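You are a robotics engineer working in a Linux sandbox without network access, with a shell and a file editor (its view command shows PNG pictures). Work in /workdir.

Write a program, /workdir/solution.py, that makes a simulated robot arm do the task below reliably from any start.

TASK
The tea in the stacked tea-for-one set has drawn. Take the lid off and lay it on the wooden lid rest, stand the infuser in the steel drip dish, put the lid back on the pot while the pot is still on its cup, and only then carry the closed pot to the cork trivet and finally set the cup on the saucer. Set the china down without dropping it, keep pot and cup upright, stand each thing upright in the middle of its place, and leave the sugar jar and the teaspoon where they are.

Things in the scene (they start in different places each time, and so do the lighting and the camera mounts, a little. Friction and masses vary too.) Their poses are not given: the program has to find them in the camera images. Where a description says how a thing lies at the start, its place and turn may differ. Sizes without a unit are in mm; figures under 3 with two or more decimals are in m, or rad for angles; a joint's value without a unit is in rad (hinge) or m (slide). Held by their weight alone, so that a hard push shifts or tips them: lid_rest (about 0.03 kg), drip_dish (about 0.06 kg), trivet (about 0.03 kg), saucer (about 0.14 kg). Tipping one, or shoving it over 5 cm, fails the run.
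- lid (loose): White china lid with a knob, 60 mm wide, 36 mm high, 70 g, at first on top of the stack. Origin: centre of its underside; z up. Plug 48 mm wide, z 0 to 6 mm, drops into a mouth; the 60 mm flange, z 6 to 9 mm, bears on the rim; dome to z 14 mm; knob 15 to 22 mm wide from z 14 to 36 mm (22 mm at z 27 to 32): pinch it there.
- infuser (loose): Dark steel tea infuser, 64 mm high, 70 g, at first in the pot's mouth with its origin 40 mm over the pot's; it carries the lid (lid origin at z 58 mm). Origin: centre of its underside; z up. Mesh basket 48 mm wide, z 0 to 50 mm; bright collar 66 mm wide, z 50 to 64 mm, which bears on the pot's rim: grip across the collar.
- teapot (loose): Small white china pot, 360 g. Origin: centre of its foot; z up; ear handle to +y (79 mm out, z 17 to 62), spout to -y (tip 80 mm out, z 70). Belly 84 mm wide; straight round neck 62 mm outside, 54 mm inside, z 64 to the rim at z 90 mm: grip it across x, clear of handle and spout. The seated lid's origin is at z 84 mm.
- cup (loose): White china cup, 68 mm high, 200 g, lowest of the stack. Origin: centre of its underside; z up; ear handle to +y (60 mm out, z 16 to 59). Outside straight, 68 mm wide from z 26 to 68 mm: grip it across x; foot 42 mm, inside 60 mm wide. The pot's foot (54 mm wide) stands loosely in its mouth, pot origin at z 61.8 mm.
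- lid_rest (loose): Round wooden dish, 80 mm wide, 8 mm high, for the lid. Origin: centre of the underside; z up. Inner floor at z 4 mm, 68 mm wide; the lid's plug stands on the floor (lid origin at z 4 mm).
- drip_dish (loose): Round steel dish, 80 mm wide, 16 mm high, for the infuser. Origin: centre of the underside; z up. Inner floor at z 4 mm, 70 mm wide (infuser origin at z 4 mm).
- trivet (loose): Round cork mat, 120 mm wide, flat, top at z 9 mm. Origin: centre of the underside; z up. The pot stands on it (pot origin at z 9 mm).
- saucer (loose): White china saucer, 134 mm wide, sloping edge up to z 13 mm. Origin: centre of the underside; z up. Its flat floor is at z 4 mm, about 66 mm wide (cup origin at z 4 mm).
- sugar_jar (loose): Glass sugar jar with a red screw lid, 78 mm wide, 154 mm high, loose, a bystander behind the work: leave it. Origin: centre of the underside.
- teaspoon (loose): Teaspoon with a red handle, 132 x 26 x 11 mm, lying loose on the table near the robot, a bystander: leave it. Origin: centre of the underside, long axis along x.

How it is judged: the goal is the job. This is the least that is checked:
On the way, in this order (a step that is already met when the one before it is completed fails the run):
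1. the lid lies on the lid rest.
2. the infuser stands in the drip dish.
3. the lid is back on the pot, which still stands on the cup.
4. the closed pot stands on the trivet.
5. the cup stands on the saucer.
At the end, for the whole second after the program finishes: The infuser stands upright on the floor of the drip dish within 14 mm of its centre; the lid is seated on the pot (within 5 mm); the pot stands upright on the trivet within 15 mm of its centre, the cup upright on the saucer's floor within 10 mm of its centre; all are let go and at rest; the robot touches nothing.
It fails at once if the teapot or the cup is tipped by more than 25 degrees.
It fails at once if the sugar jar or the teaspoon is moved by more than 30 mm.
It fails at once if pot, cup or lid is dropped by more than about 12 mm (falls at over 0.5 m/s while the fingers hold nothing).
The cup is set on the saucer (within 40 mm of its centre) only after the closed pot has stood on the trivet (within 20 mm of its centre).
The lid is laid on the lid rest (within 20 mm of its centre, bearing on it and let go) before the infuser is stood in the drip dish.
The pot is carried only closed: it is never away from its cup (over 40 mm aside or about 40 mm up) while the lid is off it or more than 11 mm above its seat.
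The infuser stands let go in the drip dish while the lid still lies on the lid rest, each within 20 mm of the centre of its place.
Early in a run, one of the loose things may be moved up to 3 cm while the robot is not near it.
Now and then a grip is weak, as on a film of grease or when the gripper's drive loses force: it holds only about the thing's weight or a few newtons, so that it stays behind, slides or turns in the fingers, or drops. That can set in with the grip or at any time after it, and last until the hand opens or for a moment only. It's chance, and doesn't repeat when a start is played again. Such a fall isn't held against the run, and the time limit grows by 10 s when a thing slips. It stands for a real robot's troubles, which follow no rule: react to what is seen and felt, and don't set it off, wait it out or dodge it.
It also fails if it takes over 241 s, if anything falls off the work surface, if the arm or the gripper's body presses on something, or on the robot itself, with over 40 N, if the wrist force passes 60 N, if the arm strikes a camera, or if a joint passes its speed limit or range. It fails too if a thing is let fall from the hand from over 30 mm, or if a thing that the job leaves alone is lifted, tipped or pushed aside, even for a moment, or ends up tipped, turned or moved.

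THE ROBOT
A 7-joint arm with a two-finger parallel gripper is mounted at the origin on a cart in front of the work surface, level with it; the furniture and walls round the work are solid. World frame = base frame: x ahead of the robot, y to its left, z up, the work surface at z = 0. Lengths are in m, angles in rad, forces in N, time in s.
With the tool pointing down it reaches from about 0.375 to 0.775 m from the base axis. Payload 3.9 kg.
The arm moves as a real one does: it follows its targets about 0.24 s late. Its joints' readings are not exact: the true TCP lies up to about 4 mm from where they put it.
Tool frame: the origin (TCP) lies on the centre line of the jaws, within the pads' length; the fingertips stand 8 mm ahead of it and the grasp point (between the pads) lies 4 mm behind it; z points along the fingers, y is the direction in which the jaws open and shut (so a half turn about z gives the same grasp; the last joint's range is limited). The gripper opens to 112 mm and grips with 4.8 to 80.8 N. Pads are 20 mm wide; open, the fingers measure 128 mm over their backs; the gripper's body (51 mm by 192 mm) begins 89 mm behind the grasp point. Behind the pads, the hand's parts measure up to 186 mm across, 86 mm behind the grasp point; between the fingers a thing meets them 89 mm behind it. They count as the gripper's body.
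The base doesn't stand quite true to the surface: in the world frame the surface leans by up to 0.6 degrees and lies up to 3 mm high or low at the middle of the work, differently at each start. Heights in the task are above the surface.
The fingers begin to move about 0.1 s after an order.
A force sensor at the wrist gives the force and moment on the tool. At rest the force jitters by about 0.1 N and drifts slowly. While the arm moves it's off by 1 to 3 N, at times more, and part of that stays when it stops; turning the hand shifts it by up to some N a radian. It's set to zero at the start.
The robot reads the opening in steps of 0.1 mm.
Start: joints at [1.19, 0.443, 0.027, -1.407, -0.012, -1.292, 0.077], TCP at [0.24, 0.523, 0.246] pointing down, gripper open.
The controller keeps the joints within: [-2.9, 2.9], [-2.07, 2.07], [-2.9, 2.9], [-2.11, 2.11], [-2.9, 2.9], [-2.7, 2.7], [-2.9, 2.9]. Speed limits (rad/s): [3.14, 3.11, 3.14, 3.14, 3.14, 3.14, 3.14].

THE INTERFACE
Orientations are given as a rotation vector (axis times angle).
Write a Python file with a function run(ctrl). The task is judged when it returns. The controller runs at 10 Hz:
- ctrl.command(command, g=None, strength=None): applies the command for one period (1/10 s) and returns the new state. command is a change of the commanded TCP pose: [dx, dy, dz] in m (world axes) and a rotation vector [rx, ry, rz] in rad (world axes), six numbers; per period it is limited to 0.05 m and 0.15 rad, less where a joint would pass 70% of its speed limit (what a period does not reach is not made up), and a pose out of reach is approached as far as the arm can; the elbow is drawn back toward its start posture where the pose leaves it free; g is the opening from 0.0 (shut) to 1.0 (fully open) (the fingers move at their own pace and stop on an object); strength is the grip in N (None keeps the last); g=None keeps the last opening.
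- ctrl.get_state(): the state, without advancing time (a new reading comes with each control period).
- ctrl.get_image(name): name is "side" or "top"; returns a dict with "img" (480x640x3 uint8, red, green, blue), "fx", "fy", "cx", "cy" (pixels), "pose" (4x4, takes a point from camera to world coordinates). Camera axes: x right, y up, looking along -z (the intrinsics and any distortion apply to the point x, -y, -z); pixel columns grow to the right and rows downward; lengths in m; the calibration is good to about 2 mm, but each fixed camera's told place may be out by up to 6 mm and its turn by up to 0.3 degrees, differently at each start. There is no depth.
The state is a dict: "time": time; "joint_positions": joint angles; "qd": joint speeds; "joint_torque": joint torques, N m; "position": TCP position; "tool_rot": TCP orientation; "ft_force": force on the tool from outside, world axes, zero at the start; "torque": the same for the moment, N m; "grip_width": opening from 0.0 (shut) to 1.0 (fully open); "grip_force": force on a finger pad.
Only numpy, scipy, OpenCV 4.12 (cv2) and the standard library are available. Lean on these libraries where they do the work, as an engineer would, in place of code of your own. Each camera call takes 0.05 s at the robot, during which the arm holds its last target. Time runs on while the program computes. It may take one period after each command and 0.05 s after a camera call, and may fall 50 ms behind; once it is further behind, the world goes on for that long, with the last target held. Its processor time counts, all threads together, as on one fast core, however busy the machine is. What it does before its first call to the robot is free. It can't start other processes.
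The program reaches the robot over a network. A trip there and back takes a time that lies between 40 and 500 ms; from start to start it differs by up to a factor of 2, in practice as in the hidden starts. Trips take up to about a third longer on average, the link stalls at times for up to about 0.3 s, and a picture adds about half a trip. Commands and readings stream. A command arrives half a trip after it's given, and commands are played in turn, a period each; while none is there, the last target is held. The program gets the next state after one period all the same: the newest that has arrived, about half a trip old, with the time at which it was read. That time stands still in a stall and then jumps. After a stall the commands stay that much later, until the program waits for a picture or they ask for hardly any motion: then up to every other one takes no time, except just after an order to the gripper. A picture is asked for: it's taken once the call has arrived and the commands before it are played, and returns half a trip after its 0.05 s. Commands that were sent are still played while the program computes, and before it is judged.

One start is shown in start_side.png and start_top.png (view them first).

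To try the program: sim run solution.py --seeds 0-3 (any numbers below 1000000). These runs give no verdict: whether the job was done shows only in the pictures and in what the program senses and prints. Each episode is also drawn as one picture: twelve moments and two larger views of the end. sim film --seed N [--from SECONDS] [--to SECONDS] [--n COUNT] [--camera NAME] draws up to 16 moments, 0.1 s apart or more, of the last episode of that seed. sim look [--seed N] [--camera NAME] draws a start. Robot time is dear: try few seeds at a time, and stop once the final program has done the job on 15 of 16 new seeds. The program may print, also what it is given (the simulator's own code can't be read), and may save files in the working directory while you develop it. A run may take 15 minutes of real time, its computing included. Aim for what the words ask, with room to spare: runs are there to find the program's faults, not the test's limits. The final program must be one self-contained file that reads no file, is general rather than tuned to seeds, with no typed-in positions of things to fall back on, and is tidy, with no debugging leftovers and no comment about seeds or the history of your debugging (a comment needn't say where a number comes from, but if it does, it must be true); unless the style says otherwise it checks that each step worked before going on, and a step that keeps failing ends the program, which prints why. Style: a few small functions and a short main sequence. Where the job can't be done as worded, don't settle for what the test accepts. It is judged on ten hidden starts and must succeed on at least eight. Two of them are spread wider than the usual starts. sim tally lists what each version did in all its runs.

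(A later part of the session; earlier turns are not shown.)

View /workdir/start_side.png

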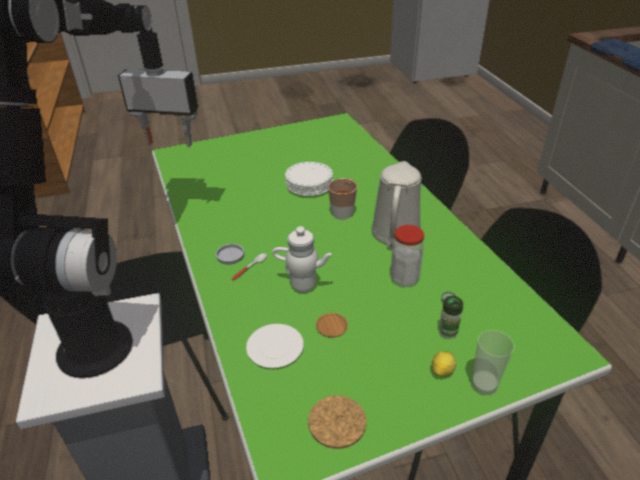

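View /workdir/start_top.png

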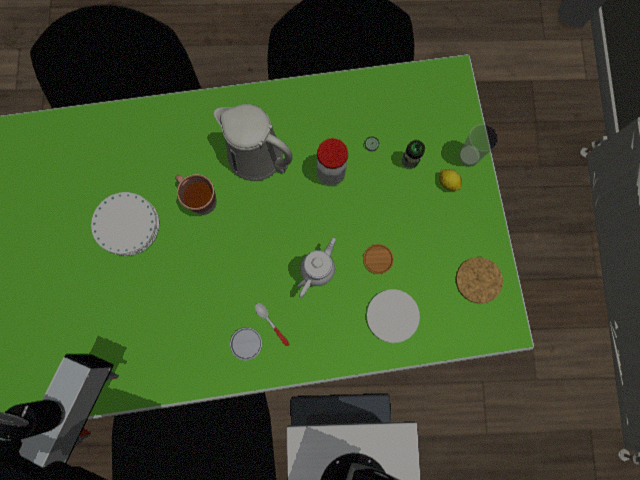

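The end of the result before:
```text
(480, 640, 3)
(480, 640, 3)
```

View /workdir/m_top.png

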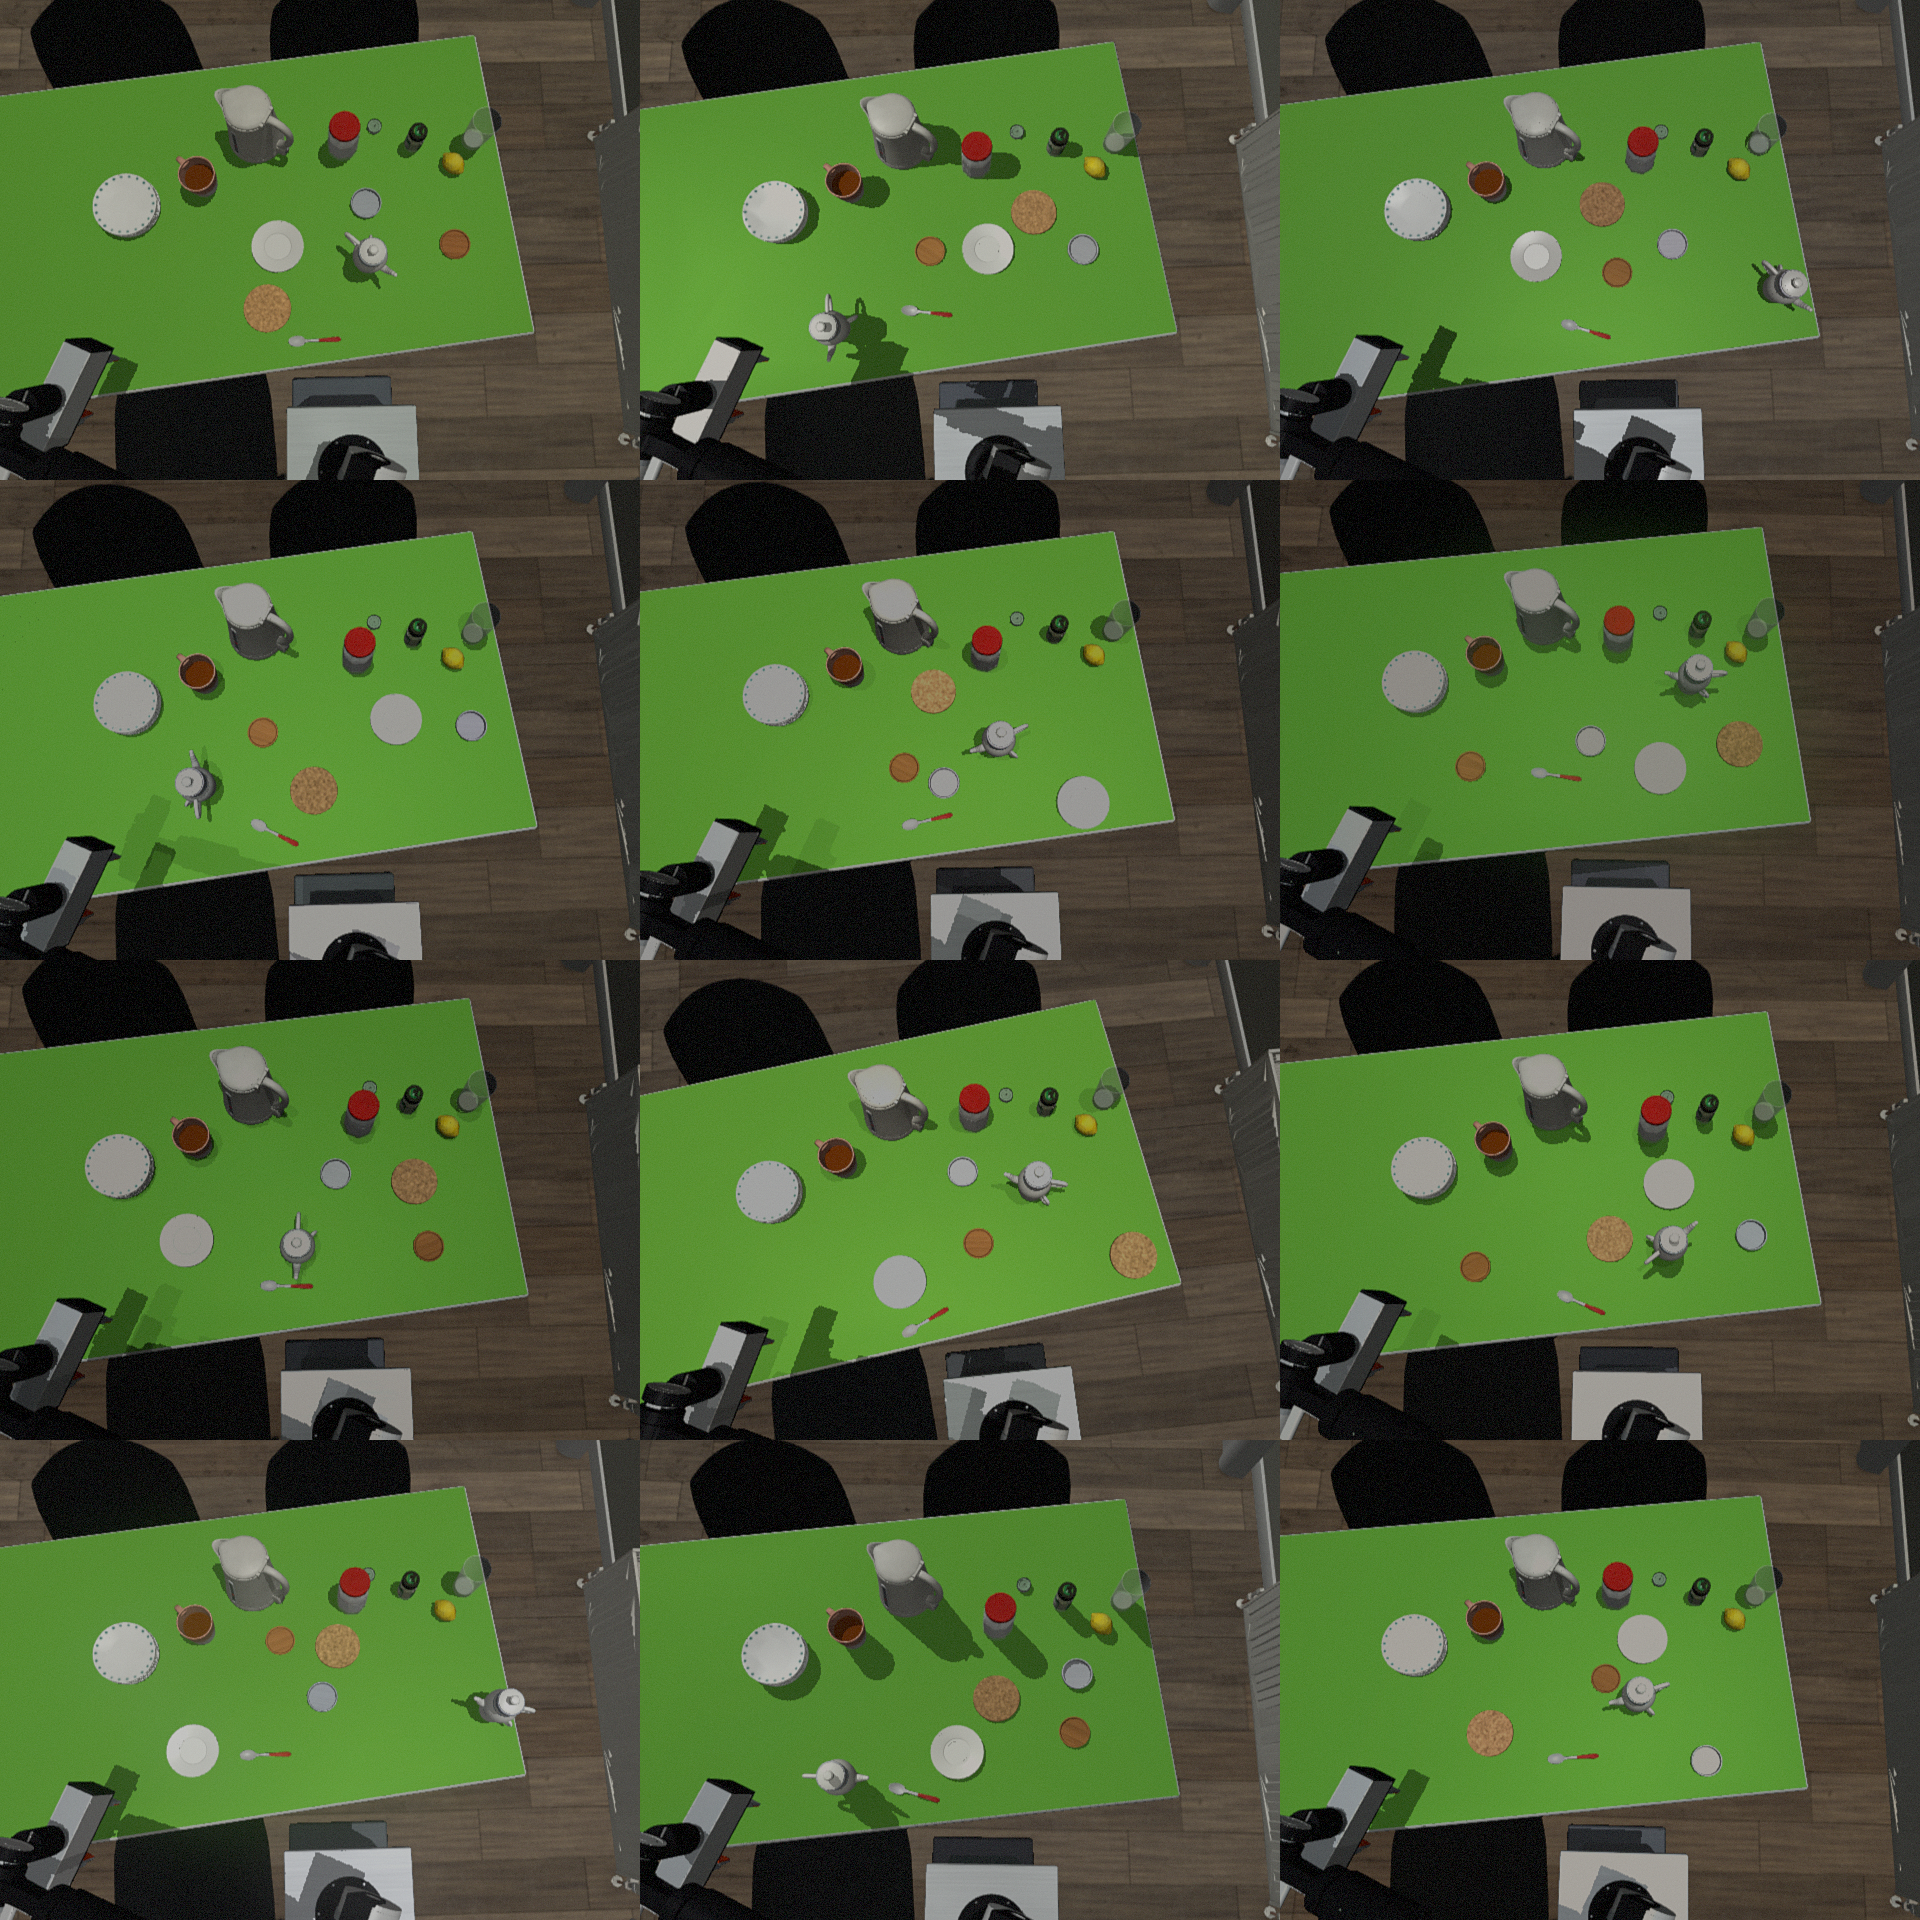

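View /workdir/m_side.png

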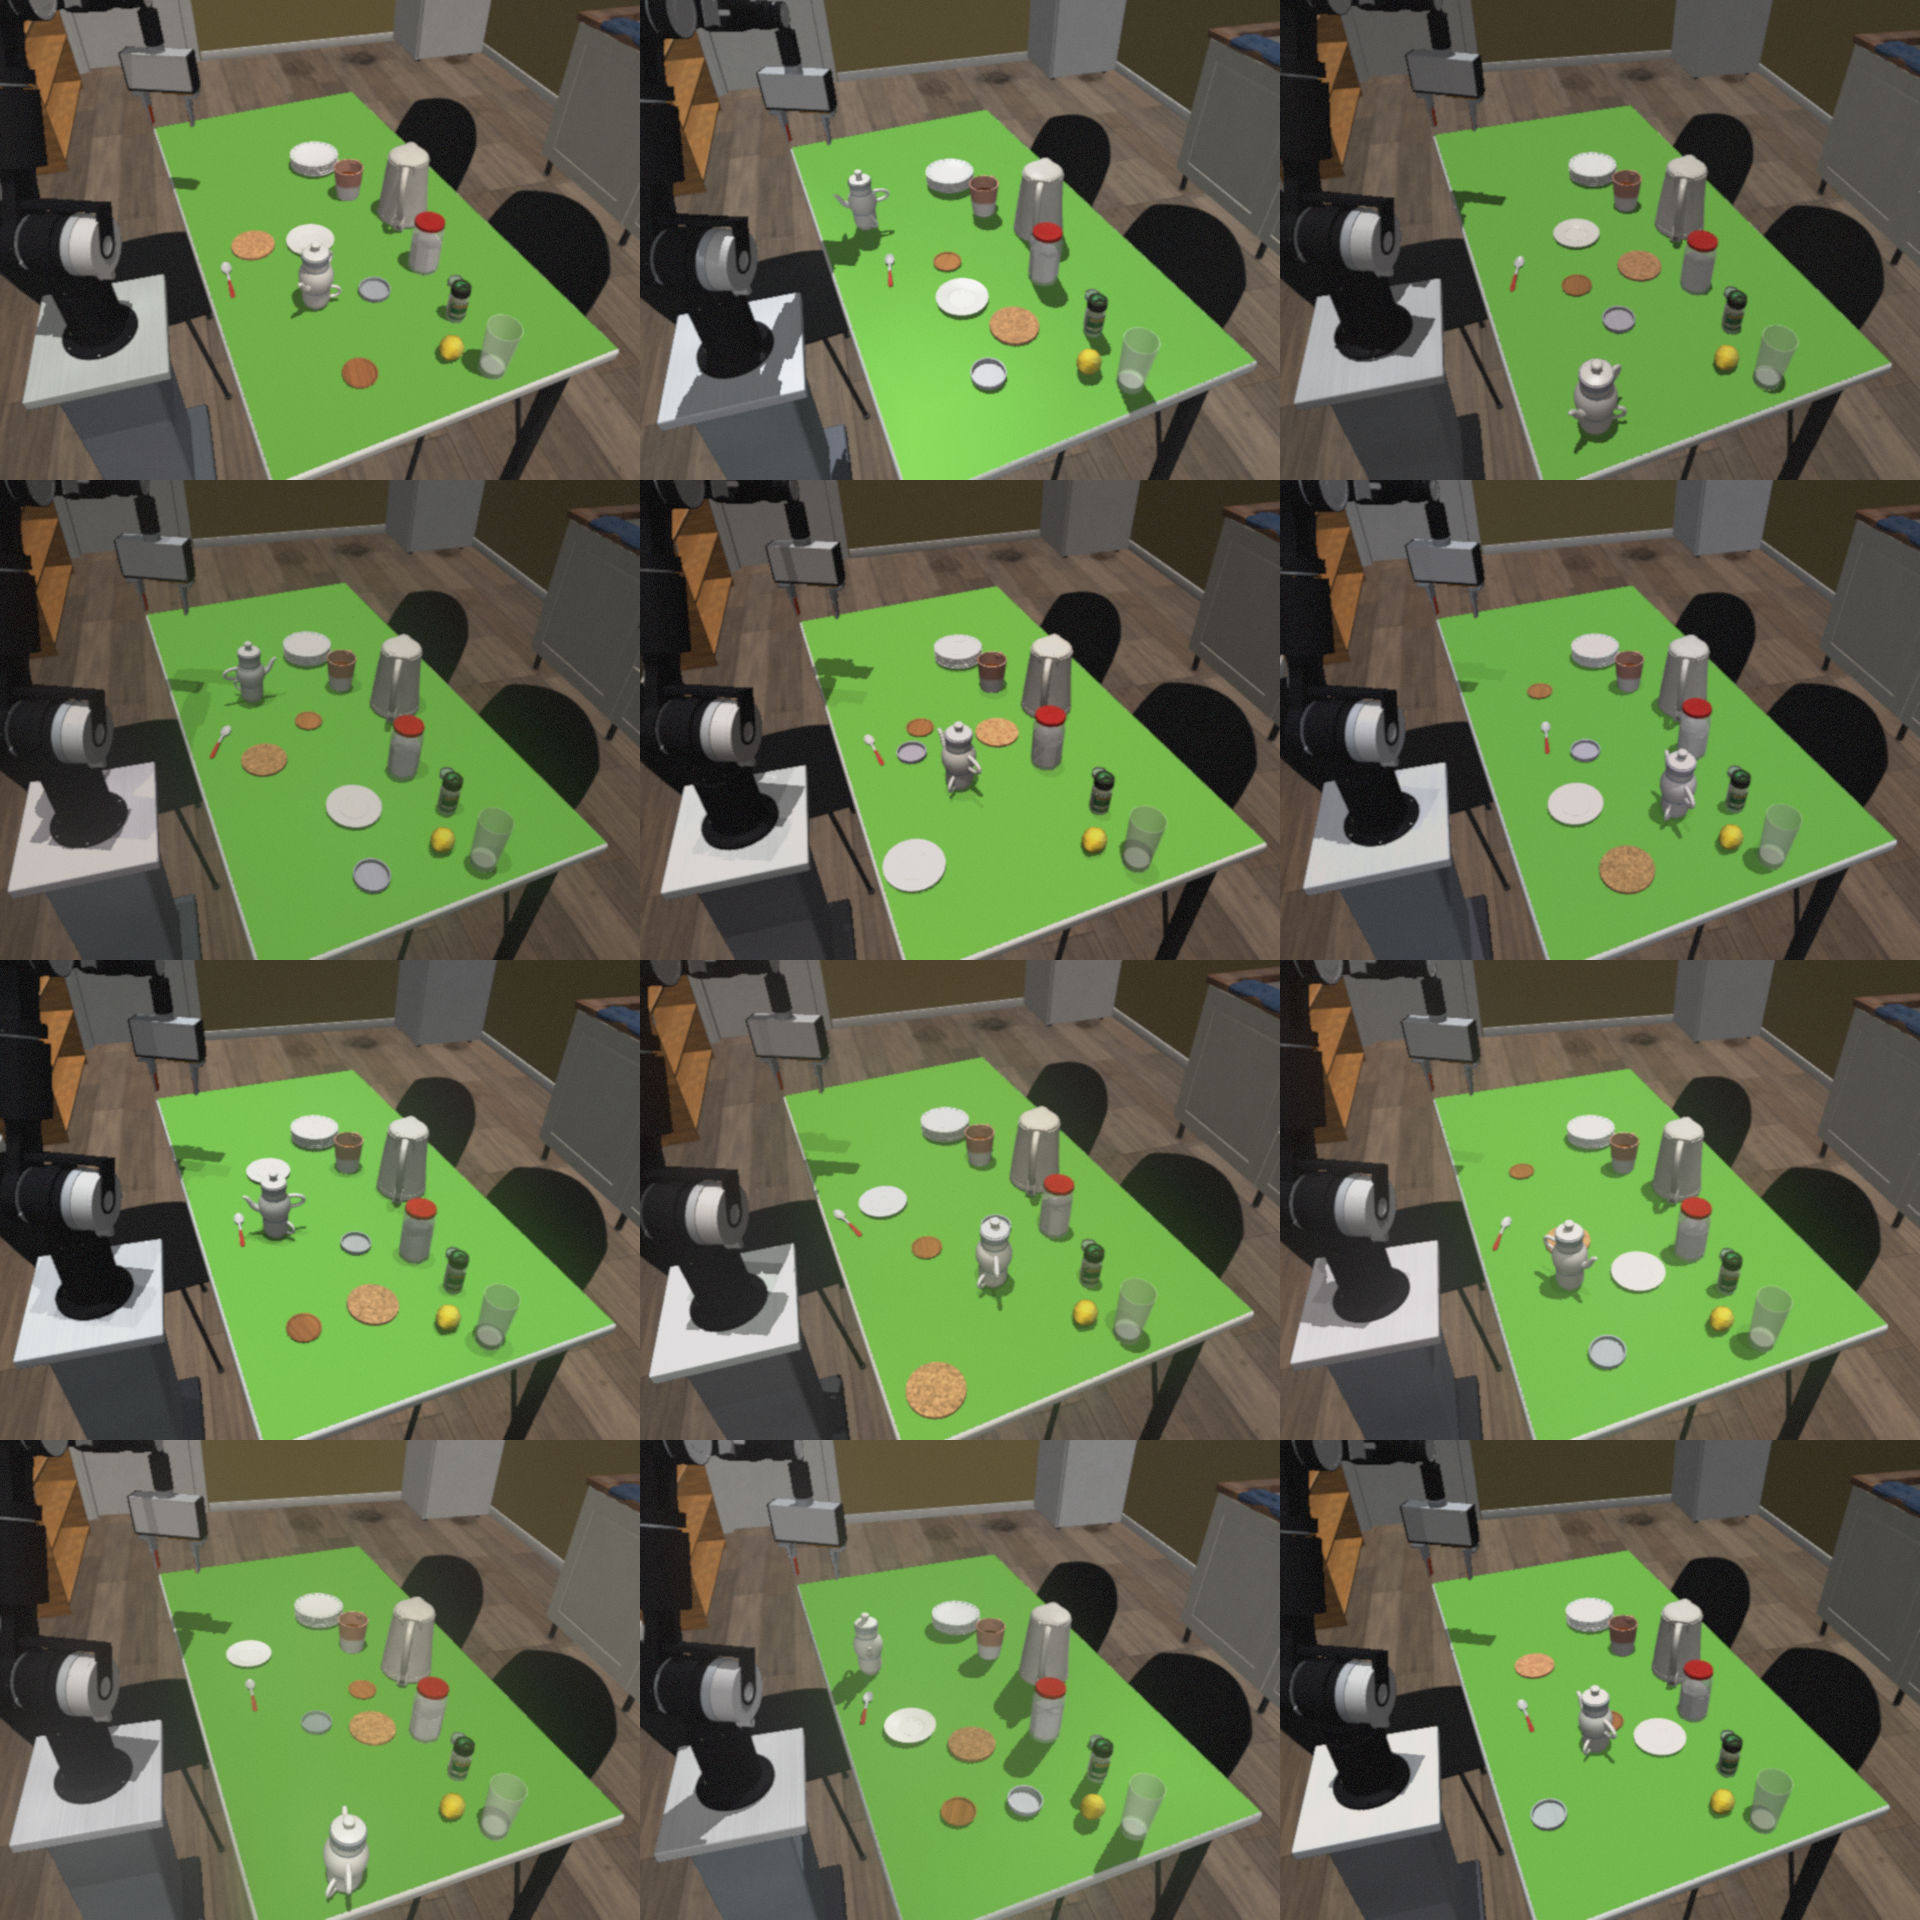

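```bash
cd /workdir; mkdir -p data; cat > probe1.py <<'E'
import numpy as np, pickle, time
from scipy.spatial.transform import Rotation as R
def run(ctrl):
    log=[];ims=[]
    s=ctrl.get_state(); print(s)
    T={'p':np.array(s['position']),'r':R.from_rotvec(s['tool_rot'])}
    def snap(tag):
        d={c:ctrl.get_image(c) for c in ('top','side')}; d['s']=ctrl.get_state(); d['tag']=tag; ims.append(d)
    def step(p,r,g=None,st=None):
        s=ctrl.command(np.r_[p-T['p'],(r*T['r'].inv()).as_rotvec()],g,st); T['p']=p;T['r']=r
        log.append(dict(s,cmd=p.copy(),g=g)); return s
    def down(y): return R.from_euler('z',y)*R.from_euler('x',np.pi)
    def move(p,y,n):
        p0,r0=T['p'],T['r'];p=np.array(p);dv=(down(y)*r0.inv()).as_rotvec()
        for i in range(1,n+1):
            u=i/n;u=u*u*(3-2*u); step(p0+u*(p-p0),R.from_rotvec(u*dv)*r0)
    def wait(n,g=None):
        for i in range(n): s=step(T['p'],T['r'],g)
        return s
    snap('start')
    for k,v in ims[0]['top'].items():
        if k!='img':print(k,v)
    for k,v in ims[0]['side'].items():
        if k!='img':print(k,v)
    m=T['r'].as_matrix(); y0=np.arctan2(m[1,0],m[0,0]); print('yaw',y0)
    for p,y,g in [((.45,.25,.24),y0,1),((.45,.25,.24),y0,0),((.5,0,.24),y0-1.1,0),((.5,0,.24),y0-1.1,1),((.5,0,.24),y0-2.67,1),((.5,0,.24),y0-2.67,0),((.5,-.25,.24),y0-2.67,1),((.45,.3,.24),y0,0),((.45,.3,.02),y0,0)]:
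        move(p,y,25 if np.linalg.norm(p-T['p'])>.01 or (down(y)*T['r'].inv()).magnitude()>.1 else 1); s=wait(14,g); snap(str((p,y,g)))
        print(p,y,g,np.round(s['position'],4),np.round(s['joint_positions'],2),np.round(s['ft_force'],2),s['grip_width'],s['grip_force'])
    f0=s['ft_force'][2]
    for i in range(60):
        s=step(T['p']-[0,0,.0004],T['r'])
        print(round(s['time'],2),round(T['p'][2],4),np.round(s['position'],4),np.round(s['ft_force'],2))
        if s['ft_force'][2]-f0>4:break
    for i in range(10):
        s=wait(1);print(round(s['time'],2),round(T['p'][2],4),np.round(s['position'],4),np.round(s['ft_force'],2))
    snap('touch')
    move((.45,.3,.05),y0,10)
    pickle.dump((log,ims),open('data/probe1.pkl','wb'))
E
time sim run probe1.py --seeds 1
```

```text
seed 1: ran (49.08 s)
  peaks (forces smoothed over 0.04 s; joint_speed as a share of its limit): {'wrist_N': 37.34, 'joint_speed': 0.28}
  printed:
    {'time': 0.0, 'joint_positions': array([ 1.18991602,  0.44353634,  0.02749474, -1.40804509, -0.01208634,
           -1.29158277,  0.07698447]), 'qd': array([-0.00074111, -0.00015831,  0.00063528,  0.00074226,  0.00061687,
            0.0003627 ,  0.00018534]), 'joint_torque': array([-2.81194796e-01, -4.07279363e+01, -1.55839525e+00,  1.78450277e+01,
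           -7.41050996e-01,  6.58081468e-03,  7.92418805e-03]), 'position': array([0.23937453, 0.52241181, 0.24581573]), 'tool_rot': array([ 2.64337456e+00,  1.69639917e+00, -1.93431215e-03]), 'ft_force': array([0., 0., 0.]), 'torque': array([ 0.00257462, -0.00589062,  0.0017428 ]), 'grip_force': 0.0, 'grip_width': 0.9996610169491525}
    fx 551.62736147829
    fy 551.62736147829
    cx 324.4608903492764
    cy 239.82602554426887
    pose [[-0.01903468  0.98785409 -0.15421405  0.34267647]
     [-0.99980944 -0.01813851  0.00721632  0.07498289]
     [ 0.00433146  0.15432202  0.98801111  1.40518276]
     [ 0.          0.          0.          1.        ]]
    fx 528.4931581769642
    fy 528.4931581769642
    cx 322.99061624293347
    cy 242.67641011183719
    pose [[ 0.96536117  0.18217584 -0.18678804  0.31326944]
     [-0.26038917  0.62714001 -0.73409324 -0.9216419 ]
     [-0.0165918   0.75730269  0.65285323  0.96165533]
     [ 0.          0.          0.          1.        ]]
    yaw 1.1411146982893894
    (0.45, 0.25, 0.24) 1.1411146982893894 1 [0.4512 0.2511 0.24  ] [ 0.65  0.35 -0.09 -1.57  0.03 -1.22 -0.59] [-0.01  0.05  0.05] 0.9996610169491525 0.0
    (0.45, 0.25, 0.24) 1.1411146982893894 0 [0.4502 0.2502 0.2407] [ 0.63  0.34 -0.06 -1.58  0.02 -1.22 -0.58] [-0.04  0.18  0.08] 0.04576271186440678 0.0
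    (0.5, 0, 0.24) 0.041114698289389295 0 [5.001e-01 3.000e-04 2.406e-01] [ 0.23  0.34 -0.2  -1.6   0.07 -1.21 -0.03] [-0.68  0.18  0.32] 0.004067796610169492 0.0
    (0.5, 0, 0.24) 0.041114698289389295 1 [5.003e-01 3.000e-04 2.407e-01] [ 0.18  0.32 -0.13 -1.61  0.04 -1.21 -0.  ] [-0.49  0.07  0.12] 0.9223728813559322 0.0
    (0.5, 0, 0.24) -1.5288853017106105 1 [5.006e-01 4.000e-04 2.393e-01] [ 0.23  0.35 -0.2  -1.59  0.07 -1.21  1.54] [-0.92  0.55  0.07] 0.9996610169491525 0.0
    (0.5, 0, 0.24) -1.5288853017106105 0 [5.002e-01 3.000e-04 2.407e-01] [ 0.18  0.33 -0.13 -1.61  0.04 -1.21  1.57] [-0.92  1.09  0.24] 0.022372881355932205 0.0
    (0.5, -0.25, 0.24) -1.5288853017106105 1 [ 0.5014 -0.2502  0.2397] [-0.35  0.44 -0.07 -1.45  0.03 -1.26  1.11] [-0.78  0.77  0.02] 0.9030508474576271 0.0
    (0.45, 0.3, 0.24) 1.1411146982893894 0 [0.4503 0.3002 0.2406] [ 0.43  0.33  0.31 -1.58 -0.11 -1.24 -0.34] [-0.17 -0.04  0.19] 0.07322033898305084 0.0
    (0.45, 0.3, 0.02) 1.1411146982893894 0 [0.4493 0.2996 0.0202] [ 0.63  0.63  0.04 -1.77 -0.04 -0.74 -0.41] [0.27 0.15 0.11] 0.004067796610169492 0.0
    40.11 0.0196 [0.4505 0.3005 0.0207] [-0.01  0.08  0.25]
    40.26 0.0192 [0.4505 0.3005 0.0206] [0.02 0.12 0.29]
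    40.34 0.0188 [0.4505 0.3005 0.0206] [0.05 0.12 0.26]
    40.46 0.0184 [0.4503 0.3003 0.0206] [ 0.04 -0.08  0.24]
    40.58 0.018 [0.4502 0.3004 0.0207] [0.04 0.01 0.17]
    40.67 0.0176 [0.4501 0.3003 0.0206] [0.16 0.06 0.52]
    40.74 0.0172 [0.45   0.3    0.0202] [-0.01  0.01  0.05]
    40.83 0.0168 [0.4497 0.2999 0.0198] [0.22 0.22 0.14]
    40.89 0.0164 [0.4498 0.3    0.0196] [0.16 0.3  0.13]
    41.05 0.016 [0.4495 0.2997 0.0191] [0.16 0.21 0.25]
    41.13 0.0156 [0.4493 0.2997 0.0188] [0.22 0.06 0.25]
    41.23 0.0152 [0.4496 0.2998 0.0185] [0.14 0.05 0.25]
    41.37 0.0148 [0.4499 0.3    0.0179] [ 0.04 -0.    0.42]
    41.44 0.0144 [0.45   0.3001 0.0177] [-0.06  0.04  0.46]
    41.55 0.014 [0.4501 0.3001 0.0173] [-0.12  0.11  0.42]
    41.65 0.0136 [0.4501 0.3002 0.0169] [-0.15  0.1   0.17]
    41.77 0.0132 [0.4502 0.3003 0.0165] [-0.01 -0.02  0.37]
    41.88 0.0128 [0.4501 0.3003 0.016 ] [ 0.06 -0.14  0.34]
    41.95 0.0124 [0.4502 0.3002 0.0158] [-0.02  0.03  0.29]
    42.02 0.012 [0.4502 0.3002 0.0155] [-0.07  0.17  0.31]
    42.17 0.0116 [0.4502 0.3003 0.0149] [-0.02  0.01  0.34]
    42.27 0.0112 [0.4502 0.3003 0.0144] [0.11 0.01 0.39]
    42.37 0.0108 [0.4502 0.3003 0.0141] [0.01 0.07 0.32]
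    42.46 0.0104 [0.4502 0.3003 0.0137] [0.05 0.04 0.27]
    42.58 0.01 [0.4502 0.3003 0.0132] [0.05 0.13 0.23]
    42.67 0.0096 [0.4502 0.3003 0.0129] [-0.04  0.18  0.23]
    42.77 0.0092 [0.4502 0.3003 0.0125] [-0.09 -0.09  0.06]
    42.87 0.0088 [0.4502 0.3003 0.0121] [-0.2  -0.16 -0.06]
    42.93 0.0084 [0.4502 0.3003 0.0118] [-0.14 -0.05  0.01]
    43.02 0.008 [0.4503 0.3003 0.0115] [-0.17 -0.03  0.24]
    43.17 0.0076 [0.4502 0.3003 0.0109] [-0.07  0.22  0.26]
    43.26 0.0072 [0.4502 0.3003 0.0105] [-0.09  0.1   0.11]
    43.38 0.0068 [0.4502 0.3003 0.0101] [-0.06 -0.04  0.3 ]
    43.48 0.0064 [0.4502 0.3003 0.0097] [0.09 0.14 0.29]
    43.56 0.006 [0.4502 0.3003 0.0093] [0.02 0.07 0.14]
    43.63 0.0056 [0.4502 0.3003 0.009 ] [ 0.16 -0.03  0.18]
    43.71 0.0052 [0.4502 0.3003 0.0087] [ 0.12 -0.11  0.14]
    43.77 0.0048 [0.4502 0.3003 0.0085] [ 0.13 -0.04  0.07]
    43.88 0.0044 [0.4502 0.3003 0.0081] [ 0.01 -0.19  1.34]
    43.97 0.004 [0.4502 0.3002 0.008 ] [-1.56 -0.52  6.93]
    44.17 0.004 [0.4503 0.3003 0.008 ] [-3.61 -1.1  15.  ]
    44.26 0.004 [0.4502 0.3003 0.0079] [-4.62 -1.42 18.64]
    44.35 0.004 [0.4502 0.3003 0.0079] [-5.7  -1.7  22.32]
    44.45 0.004 [0.4503 0.3003 0.0079] [-6.78 -2.   26.49]
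    44.55 0.004 [0.4502 0.3003 0.0079] [-7.86 -2.34 30.55]
    44.67 0.004 [0.4502 0.3003 0.0079] [-8.83 -2.66 33.69]
    44.77 0.004 [0.4502 0.3003 0.0079] [-9.04 -2.77 34.63]
    44.86 0.004 [0.4503 0.3003 0.0079] [-9.25 -2.93 35.1 ]
    44.95 0.004 [0.4502 0.3003 0.0079] [-9.35 -2.9  35.33]
    45.07 0.004 [0.4502 0.3003 0.0079] [-9.43 -2.9  35.61]
seed 1 drawn, picture: /workdir/pics/film_1_1.png
1 run

real	1m34.475s
user	0m0.044s
sys	0m0.017s
```

```bash
cd /workdir; python3 -c "
import cv2,numpy as np,pickle
log,ims=pickle.load(open('data/probe1.pkl','rb'))
def proj(c,P):
  q=(np.asarray(P)-c['pose'][:3,3])@c['pose'][:3,:3]
  return np.array([c['cx']+c['fx']*q[0]/-q[2],c['cy']+c['fy']*q[1]/q[2]])
for cam in ['top','side']:
  out=[]
  for d in ims:
    c=d[cam];u=proj(c,d['s']['position']+[0,0,.05])
    M=np.array([[3,0,240-3*u[0]],[0,3,240-3*u[1]]])
    im=cv2.warpAffine(c['img'][...,::-1],M,(480,480),flags=cv2.INTER_CUBIC)
    v=proj(c,d['s']['position']-[0,0,.008]);cv2.circle(im,tuple(np.round(M@np.r_[v,1]).astype(int)),2,(255,0,255),-1)
    out.append(im)
  out.append(out[0]*0)
  cv2.imwrite(f'm_{cam}.png',np.vstack([np.hstack(out[i:i+4]) for i in range(0,12,4)]))
print([round(d['s']['time'],2) for d in ims])
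print(ims[0]['top'].keys())
for l in log[:60]: print(round(l['time'],2),np.round(l['cmd'],4),np.round(l['position'],4),np.round(l['ft_force'],2),round(l['grip_width'],3))
"
```

View /workdir/m_top.png

View /workdir/m_side.png

```text
[0.98, 6.08, 8.74, 13.93, 16.75, 21.84, 24.5, 29.7, 34.77, 40.01, 46.35]
dict_keys(['img', 'fx', 'fy', 'cx', 'cy', 'pose'])
1.04 [0.2404 0.5211 0.2458] [0.2395 0.5228 0.2461] [ 0.04 -0.11 -0.05] 1.0
1.18 [0.2432 0.5175 0.2457] [0.2395 0.5228 0.2462] [ 0.03  0.04 -0.05] 1.0
1.27 [0.2477 0.5116 0.2456] [0.2395 0.5228 0.2461] [ 0.04 -0.09  0.08] 1.0
1.36 [0.2538 0.5037 0.2454] [0.2395 0.5227 0.2462] [ 0.05 -0.04 -0.07] 1.0
1.52 [0.2613 0.4941 0.2452] [0.2395 0.5228 0.2461] [ 0.   -0.01 -0.03] 1.0
1.54 [0.2699 0.4829 0.245 ] [0.2395 0.5227 0.2461] [ 0.12 -0.01 -0.02] 1.0
1.61 [0.2797 0.4703 0.2447] [0.2395 0.5227 0.2462] [-0.04  0.12 -0.68] 1.0
1.82 [0.2903 0.4566 0.2444] [0.2437 0.5179 0.2475] [-0.3   0.71  0.23] 1.0
1.89 [0.3016 0.4419 0.2441] [0.2473 0.5131 0.247 ] [-0.18  0.17  0.35] 1.0
2.02 [0.3135 0.4265 0.2438] [0.2544 0.504  0.2465] [-0.3   0.42 -0.27] 1.0
2.11 [0.3258 0.4106 0.2434] [0.2608 0.4958 0.2462] [-0.32  0.55 -0.08] 1.0
2.14 [0.3384 0.3944 0.2431] [0.2635 0.4923 0.2461] [-0.14  1.12 -0.22] 1.0
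2.24 [0.351  0.378  0.2427] [0.2722 0.4812 0.2458] [ 0.62  0.75 -0.27] 1.0
2.42 [0.3636 0.3618 0.2424] [0.2898 0.4587 0.2453] [-0.04 -0.26  0.39] 1.0
2.52 [0.3759 0.3459 0.242 ] [0.3009 0.4445 0.2451] [-0.14  0.43  0.76] 1.0
2.58 [0.3878 0.3305 0.2417] [0.3086 0.4345 0.2449] [ 0.19  0.76 -0.11] 1.0
2.72 [0.3991 0.3158 0.2414] [0.3247 0.4139 0.2445] [ 0.16 -0.33  0.29] 1.0
2.81 [0.4097 0.3021 0.2411] [0.336  0.3992 0.2442] [-0.12 -0.01  0.61] 1.0
2.9 [0.4194 0.2895 0.2408] [0.3474 0.3844 0.2439] [-0.3   0.39 -0.05] 1.0
3.01 [0.4281 0.2783 0.2406] [0.3608 0.367  0.2435] [-0.52  0.27 -0.02] 1.0
3.09 [0.4355 0.2687 0.2404] [0.371  0.3537 0.2432] [-0.08  0.15 -0.82] 1.0
3.17 [0.4416 0.2608 0.2402] [0.381  0.3408 0.243 ] [ 0.23 -0.2  -0.01] 1.0
3.29 [0.4462 0.255  0.2401] [0.3943 0.3233 0.2426] [ 0.41  0.47 -0.52] 1.0
3.38 [0.449  0.2513 0.24  ] [0.4033 0.3115 0.2426] [ 0.07 -0.14 -0.27] 1.0
3.45 [0.45 0.25 0.24] [0.4108 0.3014 0.2428] [0.16 0.21 0.43] 1.0
3.62 [0.45 0.25 0.24] [0.4247 0.2807 0.2429] [ 0.42 -0.25 -0.55] 1.0
3.71 [0.45 0.25 0.24] [0.4312 0.2715 0.2431] [ 0.15 -0.12 -0.07] 1.0
3.8 [0.45 0.25 0.24] [0.4377 0.2646 0.2427] [ 0.6  -0.05  0.05] 1.0
3.88 [0.45 0.25 0.24] [0.442 0.26  0.242] [ 0.03  0.15 -0.37] 1.0
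3.98 [0.45 0.25 0.24] [0.4462 0.2551 0.2412] [-0.18  0.06 -0.55] 1.0
4.08 [0.45 0.25 0.24] [0.4489 0.2517 0.2409] [ 0.15  0.28 -0.21] 1.0
4.21 [0.45 0.25 0.24] [0.4504 0.2495 0.2408] [ 0.24 -0.24 -0.03] 1.0
4.32 [0.45 0.25 0.24] [0.4504 0.2503 0.2406] [ 0.14  0.12 -0.07] 1.0
4.42 [0.45 0.25 0.24] [0.4502 0.2512 0.2404] [-0.01  0.07 -0.03] 1.0
4.5 [0.45 0.25 0.24] [0.4504 0.2513 0.2403] [0.08 0.09 0.14] 1.0
4.54 [0.45 0.25 0.24] [0.4506 0.2512 0.2403] [ 0.06  0.02 -0.07] 1.0
4.64 [0.45 0.25 0.24] [0.4509 0.2511 0.2402] [ 0.06 -0.    0.05] 1.0
4.71 [0.45 0.25 0.24] [0.4511 0.2511 0.2402] [ 0.06 -0.09 -0.1 ] 1.0
4.91 [0.45 0.25 0.24] [0.4512 0.2511 0.24  ] [-0.01  0.05  0.05] 1.0
6.18 [0.45 0.25 0.24] [0.4502 0.2503 0.2407] [-0.03  0.09  0.17] 1.0
6.24 [0.45 0.25 0.24] [0.4502 0.2503 0.2407] [-0.03  0.08  0.15] 1.0
6.38 [0.45 0.25 0.24] [0.4502 0.2503 0.2407] [-0.09  0.15  0.13] 1.0
6.48 [0.45 0.25 0.24] [0.4502 0.2503 0.2406] [-0.02  0.14  0.11] 1.0
6.58 [0.45 0.25 0.24] [0.4502 0.2503 0.2407] [-0.06  0.06  0.16] 1.0
6.69 [0.45 0.25 0.24] [0.45   0.2505 0.2406] [-0.03  0.19  0.27] 0.992
6.79 [0.45 0.25 0.24] [0.4502 0.2503 0.2406] [0.09 0.07 0.03] 0.906
6.89 [0.45 0.25 0.24] [0.4502 0.2501 0.2407] [0.03 0.17 0.12] 0.797
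6.97 [0.45 0.25 0.24] [0.4503 0.2502 0.2407] [0.12 0.23 0.21] 0.714
7.09 [0.45 0.25 0.24] [0.4502 0.2502 0.2407] [0.12 0.2  0.13] 0.575
7.17 [0.45 0.25 0.24] [0.4502 0.2502 0.2407] [0.11 0.23 0.1 ] 0.482
7.26 [0.45 0.25 0.24] [0.4501 0.2502 0.2406] [0.06 0.18 0.11] 0.388
7.36 [0.45 0.25 0.24] [0.4501 0.2502 0.2407] [0.01 0.13 0.14] 0.278
7.47 [0.45 0.25 0.24] [0.4501 0.2502 0.2407] [0.08 0.13 0.17] 0.157
7.57 [0.45 0.25 0.24] [0.4502 0.2502 0.2407] [-0.04  0.18  0.08] 0.046
8.84 [0.4502 0.2488 0.24  ] [0.4501 0.2502 0.2406] [0.07 0.16 0.23] 0.004
8.97 [0.4509 0.2455 0.24  ] [0.4501 0.2502 0.2407] [0.08 0.15 0.23] 0.004
9.05 [0.452  0.2401 0.24  ] [0.45   0.2502 0.2406] [0.04 0.16 0.2 ] 0.004
9.18 [0.4534 0.2328 0.24  ] [0.4501 0.2502 0.2407] [0.1  0.13 0.2 ] 0.004
9.28 [0.4552 0.224  0.24  ] [0.4501 0.2502 0.2407] [-0.    0.22  0.12] 0.004
9.37 [0.4573 0.2137 0.24  ] [0.4502 0.2499 0.2406] [0.35 0.21 0.46] 0.004
```

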